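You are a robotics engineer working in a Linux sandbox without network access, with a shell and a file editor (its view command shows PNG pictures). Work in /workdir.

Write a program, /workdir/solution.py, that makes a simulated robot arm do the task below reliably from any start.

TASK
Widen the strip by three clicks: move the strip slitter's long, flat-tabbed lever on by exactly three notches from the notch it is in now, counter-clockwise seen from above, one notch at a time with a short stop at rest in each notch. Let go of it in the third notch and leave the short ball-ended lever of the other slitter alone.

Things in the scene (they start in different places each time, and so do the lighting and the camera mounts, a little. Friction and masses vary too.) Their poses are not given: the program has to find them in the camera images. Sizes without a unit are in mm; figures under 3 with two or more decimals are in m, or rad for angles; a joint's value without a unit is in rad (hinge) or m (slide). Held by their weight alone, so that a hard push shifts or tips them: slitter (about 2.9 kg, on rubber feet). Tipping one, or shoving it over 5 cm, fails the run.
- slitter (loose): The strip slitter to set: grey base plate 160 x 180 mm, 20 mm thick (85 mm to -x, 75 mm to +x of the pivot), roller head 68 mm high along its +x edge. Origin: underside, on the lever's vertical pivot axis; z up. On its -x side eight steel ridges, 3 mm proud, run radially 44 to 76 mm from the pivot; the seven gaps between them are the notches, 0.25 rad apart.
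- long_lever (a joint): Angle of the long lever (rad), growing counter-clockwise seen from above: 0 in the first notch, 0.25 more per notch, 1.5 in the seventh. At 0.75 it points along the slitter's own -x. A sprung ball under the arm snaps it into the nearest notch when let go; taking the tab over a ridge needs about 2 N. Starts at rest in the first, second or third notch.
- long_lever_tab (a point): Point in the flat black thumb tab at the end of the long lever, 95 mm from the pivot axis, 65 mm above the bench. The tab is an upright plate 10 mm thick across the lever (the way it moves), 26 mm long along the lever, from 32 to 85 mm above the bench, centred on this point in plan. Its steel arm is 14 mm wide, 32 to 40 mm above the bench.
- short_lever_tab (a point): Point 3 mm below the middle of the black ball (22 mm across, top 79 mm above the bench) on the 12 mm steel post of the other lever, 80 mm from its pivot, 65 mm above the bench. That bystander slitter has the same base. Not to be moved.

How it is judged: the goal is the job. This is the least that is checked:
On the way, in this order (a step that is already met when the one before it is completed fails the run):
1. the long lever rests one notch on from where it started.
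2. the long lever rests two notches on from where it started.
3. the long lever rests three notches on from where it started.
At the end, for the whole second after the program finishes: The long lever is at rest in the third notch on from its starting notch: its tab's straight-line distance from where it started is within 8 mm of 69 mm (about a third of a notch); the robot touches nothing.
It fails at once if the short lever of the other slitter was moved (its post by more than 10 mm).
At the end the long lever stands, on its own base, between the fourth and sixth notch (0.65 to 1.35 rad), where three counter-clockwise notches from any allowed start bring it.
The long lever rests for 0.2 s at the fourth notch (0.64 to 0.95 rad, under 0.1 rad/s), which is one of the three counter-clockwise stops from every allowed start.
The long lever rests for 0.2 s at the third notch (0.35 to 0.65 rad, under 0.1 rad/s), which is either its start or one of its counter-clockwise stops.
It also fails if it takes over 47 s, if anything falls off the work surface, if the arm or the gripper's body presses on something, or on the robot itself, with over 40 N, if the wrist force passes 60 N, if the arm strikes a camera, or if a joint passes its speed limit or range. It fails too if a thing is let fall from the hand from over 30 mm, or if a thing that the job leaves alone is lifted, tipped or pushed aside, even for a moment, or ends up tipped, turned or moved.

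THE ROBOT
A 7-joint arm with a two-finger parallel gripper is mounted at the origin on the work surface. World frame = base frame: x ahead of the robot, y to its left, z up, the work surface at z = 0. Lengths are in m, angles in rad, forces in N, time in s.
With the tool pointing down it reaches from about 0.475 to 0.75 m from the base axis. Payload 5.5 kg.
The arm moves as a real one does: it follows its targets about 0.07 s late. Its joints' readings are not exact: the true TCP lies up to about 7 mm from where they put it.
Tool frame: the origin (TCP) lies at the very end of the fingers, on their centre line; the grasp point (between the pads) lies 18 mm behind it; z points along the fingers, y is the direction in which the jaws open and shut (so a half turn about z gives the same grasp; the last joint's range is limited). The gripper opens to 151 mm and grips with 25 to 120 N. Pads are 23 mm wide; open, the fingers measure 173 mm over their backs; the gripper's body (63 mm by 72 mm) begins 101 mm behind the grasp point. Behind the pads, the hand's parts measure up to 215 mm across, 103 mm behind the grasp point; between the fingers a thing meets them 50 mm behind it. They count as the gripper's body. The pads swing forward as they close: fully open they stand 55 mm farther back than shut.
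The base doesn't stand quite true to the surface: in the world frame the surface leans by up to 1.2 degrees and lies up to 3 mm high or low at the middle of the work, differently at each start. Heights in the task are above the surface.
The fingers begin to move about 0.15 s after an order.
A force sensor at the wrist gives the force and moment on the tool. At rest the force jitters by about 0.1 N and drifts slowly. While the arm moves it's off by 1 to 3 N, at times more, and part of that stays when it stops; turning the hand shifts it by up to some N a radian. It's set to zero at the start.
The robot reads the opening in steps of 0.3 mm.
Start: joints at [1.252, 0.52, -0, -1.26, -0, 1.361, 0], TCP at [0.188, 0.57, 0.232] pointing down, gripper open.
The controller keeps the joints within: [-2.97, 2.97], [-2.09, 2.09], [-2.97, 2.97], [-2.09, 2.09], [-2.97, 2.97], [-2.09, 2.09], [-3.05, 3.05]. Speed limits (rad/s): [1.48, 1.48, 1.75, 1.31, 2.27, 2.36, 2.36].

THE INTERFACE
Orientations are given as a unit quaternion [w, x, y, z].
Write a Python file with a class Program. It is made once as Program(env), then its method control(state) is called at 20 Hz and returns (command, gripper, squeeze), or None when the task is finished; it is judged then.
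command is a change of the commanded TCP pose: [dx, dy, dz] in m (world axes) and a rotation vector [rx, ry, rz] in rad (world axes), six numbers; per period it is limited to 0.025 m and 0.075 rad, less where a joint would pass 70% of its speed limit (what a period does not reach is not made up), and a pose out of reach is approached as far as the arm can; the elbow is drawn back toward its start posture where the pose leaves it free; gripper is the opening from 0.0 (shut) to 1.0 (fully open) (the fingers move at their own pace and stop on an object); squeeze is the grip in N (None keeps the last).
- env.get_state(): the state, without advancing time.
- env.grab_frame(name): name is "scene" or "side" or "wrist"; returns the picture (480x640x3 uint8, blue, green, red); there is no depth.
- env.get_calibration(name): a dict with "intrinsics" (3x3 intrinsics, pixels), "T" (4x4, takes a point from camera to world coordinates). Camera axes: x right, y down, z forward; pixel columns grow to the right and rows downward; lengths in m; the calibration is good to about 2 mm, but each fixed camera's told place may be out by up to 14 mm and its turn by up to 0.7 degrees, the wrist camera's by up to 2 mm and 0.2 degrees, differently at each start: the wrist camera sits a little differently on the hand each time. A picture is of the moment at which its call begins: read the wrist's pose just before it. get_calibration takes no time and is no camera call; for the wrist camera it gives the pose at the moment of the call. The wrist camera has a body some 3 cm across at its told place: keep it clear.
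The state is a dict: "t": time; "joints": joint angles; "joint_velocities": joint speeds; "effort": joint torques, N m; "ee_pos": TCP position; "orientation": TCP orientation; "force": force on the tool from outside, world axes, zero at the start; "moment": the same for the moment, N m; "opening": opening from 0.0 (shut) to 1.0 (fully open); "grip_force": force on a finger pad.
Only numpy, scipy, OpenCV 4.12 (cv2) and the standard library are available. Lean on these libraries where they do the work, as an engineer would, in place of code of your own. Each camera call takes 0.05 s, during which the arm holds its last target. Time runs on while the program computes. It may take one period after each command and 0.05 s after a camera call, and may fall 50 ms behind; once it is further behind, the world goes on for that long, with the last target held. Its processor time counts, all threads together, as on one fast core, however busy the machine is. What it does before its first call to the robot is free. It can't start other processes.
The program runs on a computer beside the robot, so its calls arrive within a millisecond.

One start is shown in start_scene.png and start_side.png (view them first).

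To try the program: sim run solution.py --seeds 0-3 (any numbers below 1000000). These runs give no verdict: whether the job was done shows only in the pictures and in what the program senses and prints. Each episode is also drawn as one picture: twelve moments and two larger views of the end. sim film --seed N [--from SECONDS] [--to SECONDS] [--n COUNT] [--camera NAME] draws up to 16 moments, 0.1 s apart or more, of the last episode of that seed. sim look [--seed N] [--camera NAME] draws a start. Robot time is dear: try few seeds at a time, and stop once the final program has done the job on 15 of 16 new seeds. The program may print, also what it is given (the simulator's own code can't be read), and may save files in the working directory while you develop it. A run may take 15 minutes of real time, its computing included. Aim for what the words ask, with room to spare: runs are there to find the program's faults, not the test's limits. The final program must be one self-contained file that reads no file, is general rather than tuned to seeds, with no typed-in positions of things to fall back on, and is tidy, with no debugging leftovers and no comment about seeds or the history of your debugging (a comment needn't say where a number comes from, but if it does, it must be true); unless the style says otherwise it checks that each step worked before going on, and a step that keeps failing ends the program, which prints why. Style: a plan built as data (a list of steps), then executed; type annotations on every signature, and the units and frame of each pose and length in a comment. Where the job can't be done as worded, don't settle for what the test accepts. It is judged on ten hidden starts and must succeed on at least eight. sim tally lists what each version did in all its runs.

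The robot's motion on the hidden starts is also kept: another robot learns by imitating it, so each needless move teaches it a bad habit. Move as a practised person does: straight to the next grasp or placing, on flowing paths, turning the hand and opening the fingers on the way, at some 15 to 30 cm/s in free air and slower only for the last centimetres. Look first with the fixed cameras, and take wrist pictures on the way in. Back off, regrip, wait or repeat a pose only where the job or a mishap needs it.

View /workdir/start_scene.png

View /workdir/start_side.png

```bash
cd /workdir; ls -la; sim --help; sim run --help; sim look --help; nproc; python3 -c "import cv2,scipy;print(cv2.__version__,scipy.__version__)"
```

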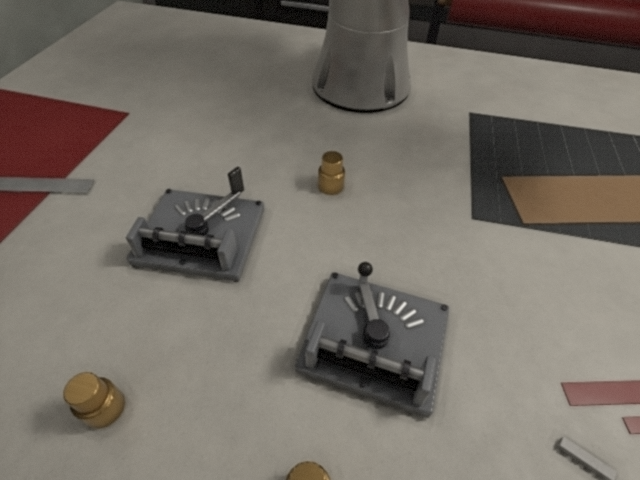

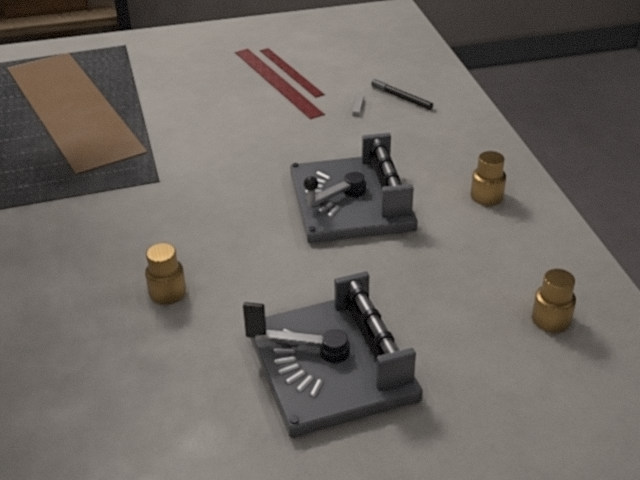

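```text
total 748
drwxr-xr-x  3 agent agent   4096 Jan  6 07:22 .
drwxr-xr-x 23 root  root    4096 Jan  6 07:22 ..
drwxr-xr-x  2 agent agent   4096 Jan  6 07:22 pics
-rw-r--r--  1 agent agent 362479 Jan  1  1970 start_scene.png
-rw-r--r--  1 agent agent 388137 Jan  1  1970 start_side.png
usage: sim [-h] {run,look,film,tally} ...

positional arguments:
  {run,look,film,tally}

options:
  -h, --help            show this help message and exit
usage: sim run [-h] [--seeds SEEDS] [--film] program

positional arguments:
  program

options:
  -h, --help     show this help message and exit
  --seeds SEEDS
  --film
usage: sim look [-h] [--seed SEED] [--camera CAMERA]

options:
  -h, --help       show this help message and exit
  --seed SEED
  --camera CAMERA
4
4.12.0 1.16.1
```

```bash
cd /workdir; for s in 1 2 3; do sim look --seed $s; done; sim look --seed 1 --camera wrist; ls pics; sim film --help; sim tally
```

```text
picture: /workdir/pics/look_1.png
picture: /workdir/pics/look_2.png
picture: /workdir/pics/look_3.png
picture: /workdir/pics/look_4.png
look_1.png
look_2.png
look_3.png
look_4.png
usage: sim film [-h] [--seed SEED] [--from START] [--to STOP] [--n N]
                [--camera CAMERA]

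options:
  -h, --help       show this help message and exit
  --seed SEED
  --from START
  --to STOP
  --n N
  --camera CAMERA
no runs yet
```

View /workdir/pics/look_1.png

View /workdir/pics/look_2.png

View /workdir/pics/look_4.png

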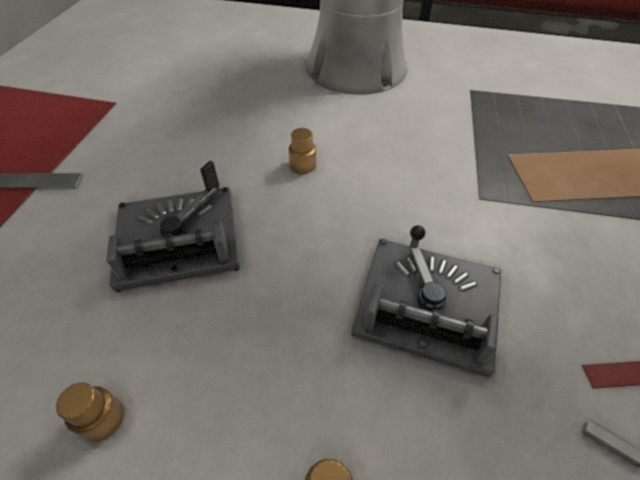

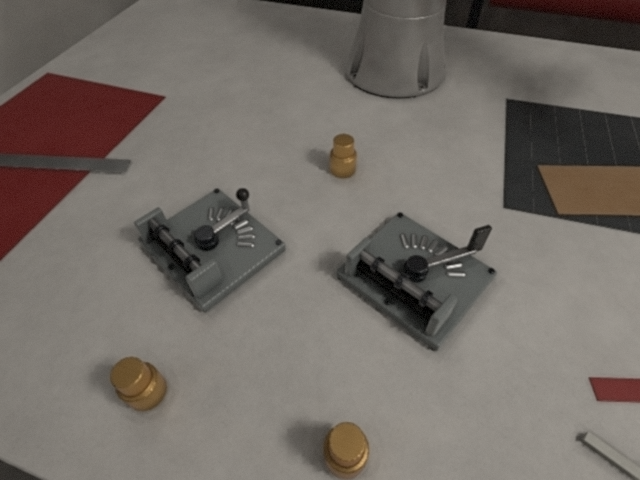

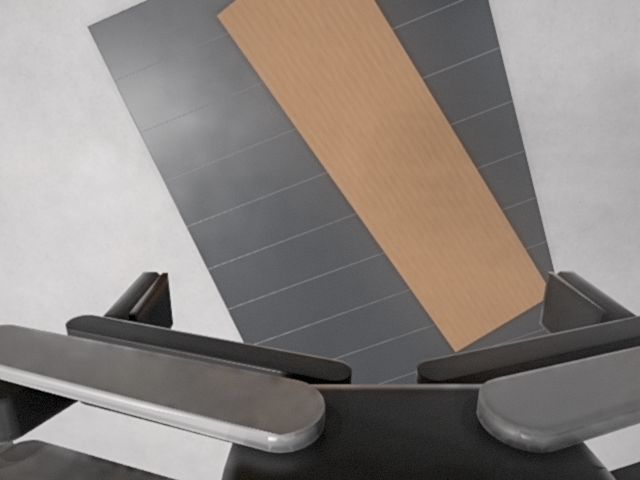

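```bash
cd /workdir; mkdir -p data; cat > grab.py <<'E'
import pickle, os, numpy as np
class Program:
    def __init__(self, env): self.env=env
    def control(self, state):
        d={'state':state}
        for n in ('scene','side','wrist'):
            d[n]=(self.env.grab_frame(n), self.env.get_calibration(n))
        import hashlib
        h=hashlib.md5(d['scene'][0].tobytes()).hexdigest()[:6]
        pickle.dump(d,open(f'/workdir/data/g_{h}.pkl','wb'))
        print(h)
        return None
E
sim run grab.py --seeds 0-11; ls data
```

```text
seed 0: ran (1.45 s)
  peaks (forces smoothed over 0.04 s; joint_speed as a share of its limit): {'wrist_N': 0.03, 'joint_speed': 0.0}
  printed:
    6cc5d4
seed 1: ran (1.45 s)
  peaks (forces smoothed over 0.04 s; joint_speed as a share of its limit): {'wrist_N': 0.02, 'joint_speed': 0.0}
  printed:
    b05e36
seed 2: ran (1.45 s)
  peaks (forces smoothed over 0.04 s; joint_speed as a share of its limit): {'wrist_N': 0.04, 'joint_speed': 0.0}
  printed:
    e3566b
seed 3: ran (1.45 s)
  peaks (forces smoothed over 0.04 s; joint_speed as a share of its limit): {'wrist_N': 0.03, 'joint_speed': 0.0}
  printed:
    f58040
seed 4: ran (1.45 s)
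  peaks (forces smoothed over 0.04 s; joint_speed as a share of its limit): {'wrist_N': 0.03, 'joint_speed': 0.0}
  printed:
    f9bce0
seed 5: ran (1.45 s)
  peaks (forces smoothed over 0.04 s; joint_speed as a share of its limit): {'wrist_N': 0.04, 'joint_speed': 0.0}
  printed:
    10de0f
seed 6: ran (1.45 s)
  peaks (forces smoothed over 0.04 s; joint_speed as a share of its limit): {'wrist_N': 0.06, 'joint_speed': 0.0}
  printed:
    71bbb4
seed 7: ran (1.45 s)
  peaks (forces smoothed over 0.04 s; joint_speed as a share of its limit): {'wrist_N': 0.04, 'joint_speed': 0.0}
  printed:
    b43f6c
seed 8: ran (1.45 s)
  peaks (forces smoothed over 0.04 s; joint_speed as a share of its limit): {'wrist_N': 0.02, 'joint_speed': 0.0}
  printed:
    cae9bb
seed 9: ran (1.45 s)
  peaks (forces smoothed over 0.04 s; joint_speed as a share of its limit): {'wrist_N': 0.03, 'joint_speed': 0.0}
  printed:
    9ce04b
seed 10: ran (1.45 s)
  peaks (forces smoothed over 0.04 s; joint_speed as a share of its limit): {'wrist_N': 0.03, 'joint_speed': 0.0}
  printed:
    79852a
seed 11: ran (1.45 s)
  peaks (forces smoothed over 0.04 s; joint_speed as a share of its limit): {'wrist_N': 0.03, 'joint_speed': 0.0}
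  printed:
    6e19ae
12 run
g_10de0f.pkl
g_6cc5d4.pkl
g_6e19ae.pkl
g_71bbb4.pkl
g_79852a.pkl
g_9ce04b.pkl
g_b05e36.pkl
g_b43f6c.pkl
g_cae9bb.pkl
g_e3566b.pkl
g_f58040.pkl
g_f9bce0.pkl
```

```bash
cd /workdir; i=0; for h in 6cc5d4 b05e36 e3566b f58040 f9bce0 10de0f 71bbb4 b43f6c cae9bb 9ce04b 79852a 6e19ae; do mv data/g_$h.pkl data/s$i.pkl; i=$((i+1)); done
cat > v.py <<'E'
import pickle,cv2,numpy as np
np.set_printoptions(precision=4,suppress=True)
D=[pickle.load(open(f'data/s{i}.pkl','rb')) for i in range(12)]
print(D[0]['state'])
for i in (0,1):
  for n in ('scene','side','wrist'): print(n,D[i][n][1])
for n in ('scene','side'):
    cv2.imwrite(f'pics/all_{n}.png',np.vstack([np.hstack([D[r*3+c][n][0] for c in range(3)]) for r in range(4)]))
E
python3 v.py
```

View /workdir/pics/all_scene.png

View /workdir/pics/all_side.png

```text
{'t': 0.0, 'joints': array([ 1.252 ,  0.5202,  0.    , -1.2602, -0.    ,  1.3612,  0.    ]), 'joint_velocities': array([-0.0015, -0.0005, -0.0011, -0.0001,  0.0008,  0.0025,  0.0003]), 'effort': array([ -0.2457, -58.2958,  -0.479 ,  27.1319,  -0.6998,   0.0727,
         0.0044]), 'ee_pos': array([0.1881, 0.5698, 0.232 ]), 'orientation': array([-0.    ,  0.8104,  0.5859,  0.    ]), 'force': array([0., 0., 0.]), 'moment': array([-0.002 , -0.0013, -0.003 ]), 'grip_force': 0.0, 'opening': 1.0004244031830238}
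scene {'intrinsics': array([[408.9689,   0.    , 319.7574],
       [  0.    , 408.9689, 235.7031],
       [  0.    ,   0.    ,   1.    ]]), 'T': array([[-0.3095,  0.756 , -0.5767,  0.9132],
       [ 0.9506,  0.2609, -0.1681,  0.1317],
       [ 0.0234, -0.6003, -0.7994,  0.5485],
       [ 0.    ,  0.    ,  0.    ,  1.    ]])}
side {'intrinsics': array([[870.9544,   0.    , 317.809 ],
       [  0.    , 870.9544, 234.9215],
       [  0.    ,   0.    ,   1.    ]]), 'T': array([[ 0.9796, -0.1214,  0.1599,  0.3986],
       [-0.2008, -0.5842,  0.7864, -0.8744],
       [-0.0021, -0.8025, -0.5967,  0.7472],
       [ 0.    ,  0.    ,  0.    ,  1.    ]])}
wrist {'intrinsics': array([[455.6463,   0.    , 311.7853],
       [  0.    , 455.6463, 231.0387],
       [  0.    ,   0.    ,   1.    ]]), 'T': array([[ 0.9497, -0.2986, -0.0943,  0.1942],
       [-0.3132, -0.9056, -0.2861,  0.652 ],
       [ 0.0001,  0.3013, -0.9535,  0.4546],
       [ 0.    ,  0.    ,  0.    ,  1.    ]])}
scene {'intrinsics': array([[408.9689,   0.    , 319.7574],
       [  0.    , 408.9689, 235.7031],
       [  0.    ,   0.    ,   1.    ]]), 'T': array([[-0.2282,  0.7511, -0.6195,  0.9274],
       [ 0.9735,  0.1841, -0.1354,  0.1193],
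       [ 0.0123, -0.634 , -0.7733,  0.4927],
       [ 0.    ,  0.    ,  0.    ,  1.    ]])}
side {'intrinsics': array([[870.9544,   0.    , 317.809 ],
       [  0.    , 870.9544, 234.9215],
       [  0.    ,   0.    ,   1.    ]]), 'T': array([[ 0.9735, -0.1712,  0.1513,  0.4109],
       [-0.2248, -0.5991,  0.7684, -0.8517],
       [-0.0409, -0.7821, -0.6218,  0.7735],
       [ 0.    ,  0.    ,  0.    ,  1.    ]])}
wrist {'intrinsics': array([[455.6463,   0.    , 311.7853],
       [  0.    , 455.6463, 231.0387],
       [  0.    ,   0.    ,   1.    ]]), 'T': array([[ 0.9497, -0.2986, -0.0943,  0.1942],
       [-0.3132, -0.9056, -0.2861,  0.652 ],
       [ 0.0001,  0.3013, -0.9535,  0.4546],
       [ 0.    ,  0.    ,  0.    ,  1.    ]])}
```

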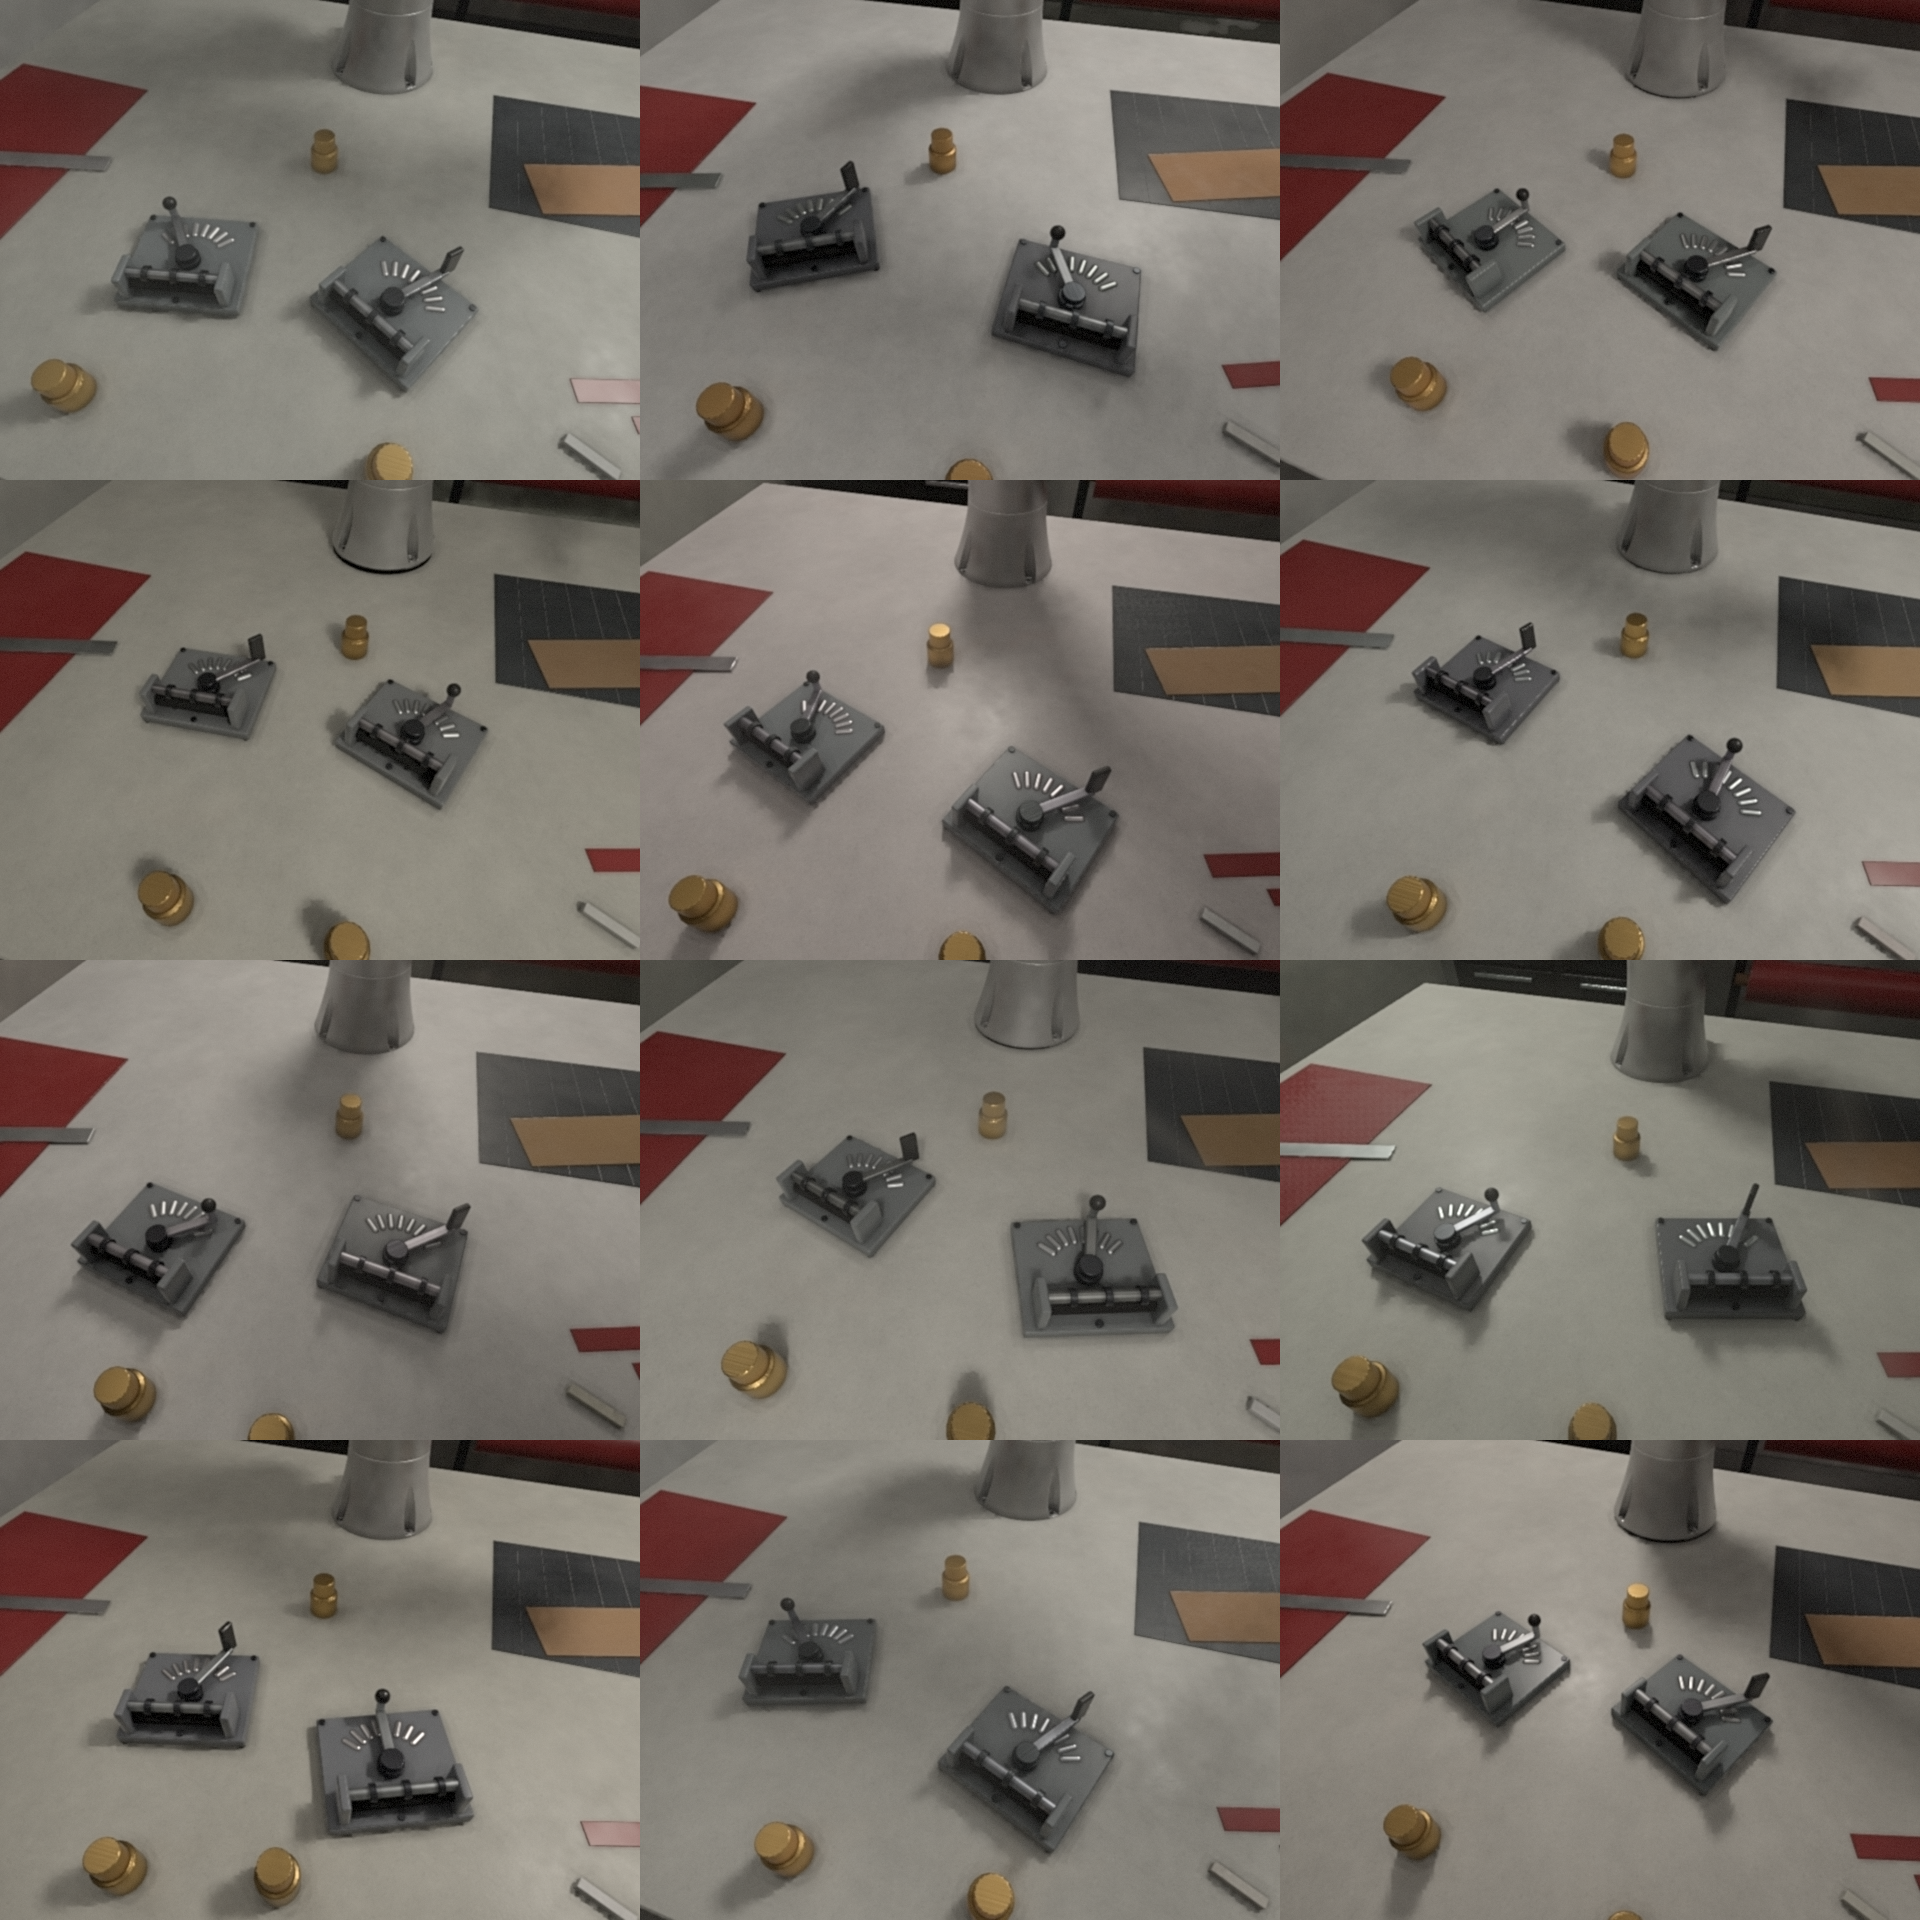

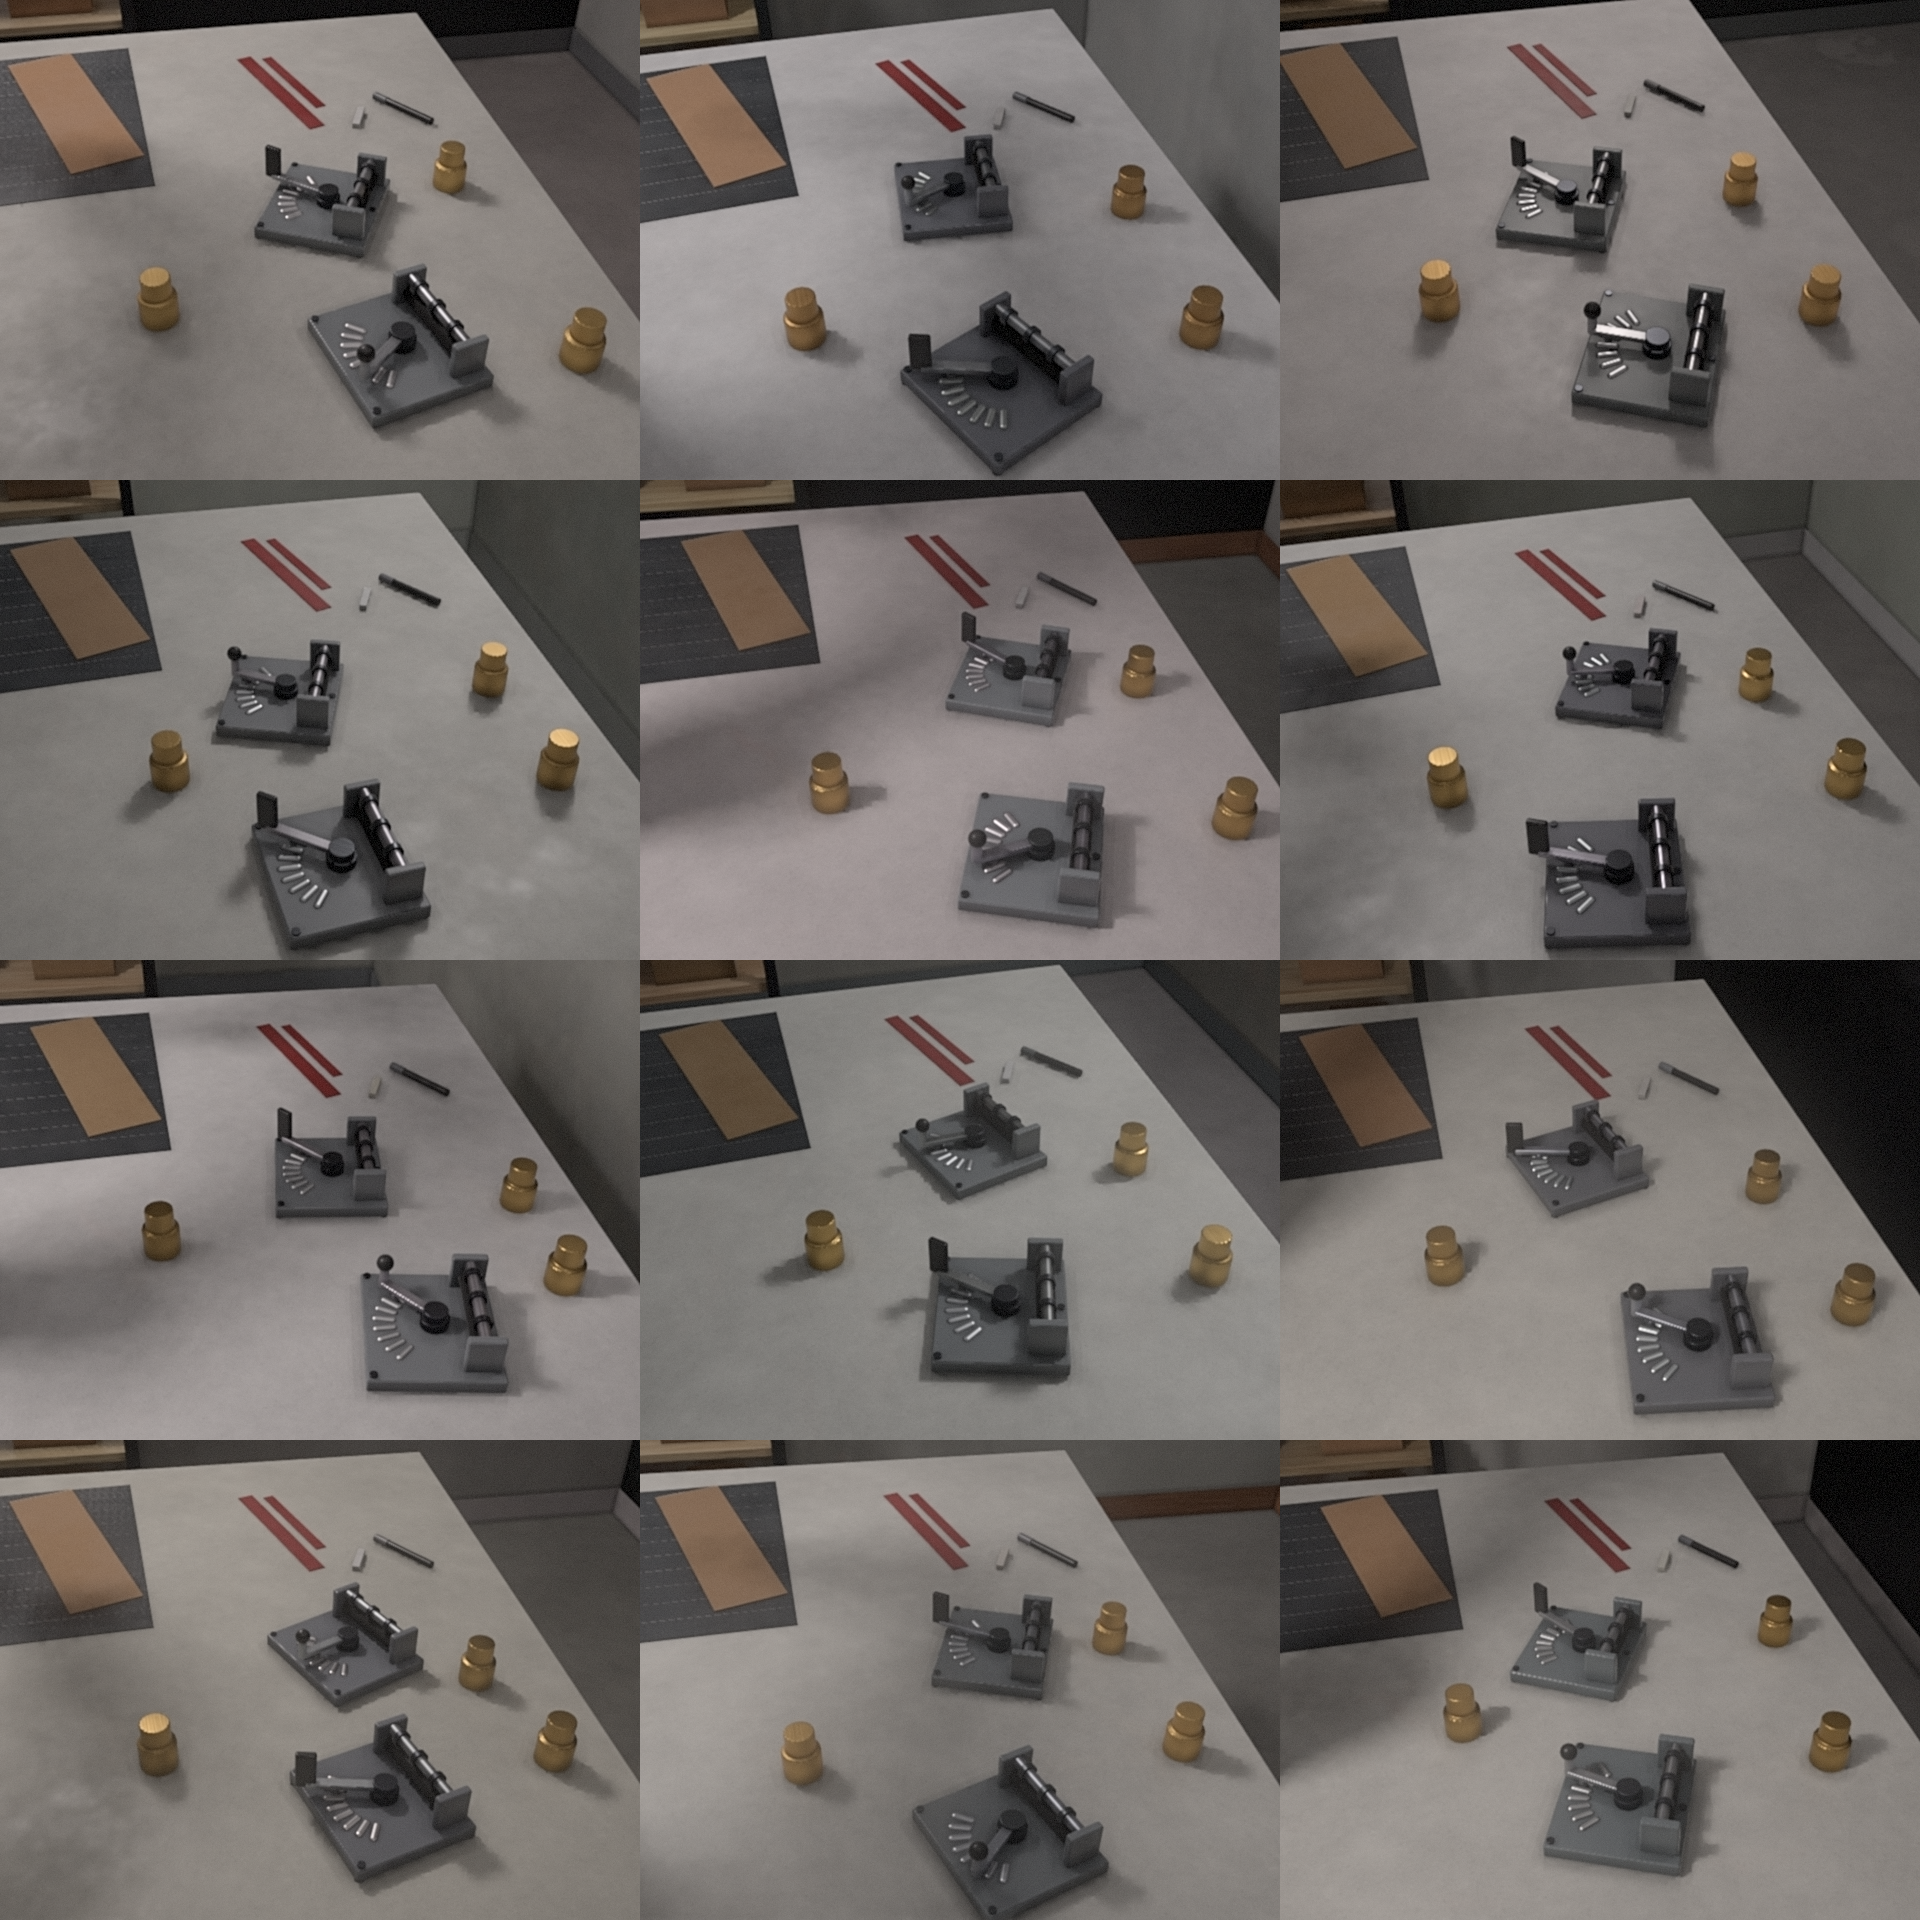

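```bash
cd /workdir; cat > v.py <<'E'
import pickle,cv2,numpy as np
D=[pickle.load(open(f'data/s{i}.pkl','rb')) for i in range(12)]
def crop(i,n,x,y,w=220,h=180):
    c=D[i][n][0][y:y+h,x:x+w]
    c=(255*(c/255.)**0.7).astype(np.uint8)
    return cv2.resize(c,None,fx=4,fy=4,interpolation=cv2.INTER_CUBIC)
cv2.imwrite('pics/z.png',np.vstack([np.hstack([crop(3,'side',230,290),crop(1,'side',250,290)]),np.hstack([crop(4,'scene',280,260),crop(9,'scene',280,230)])]))
E
python3 v.py
```

View /workdir/pics/z.png

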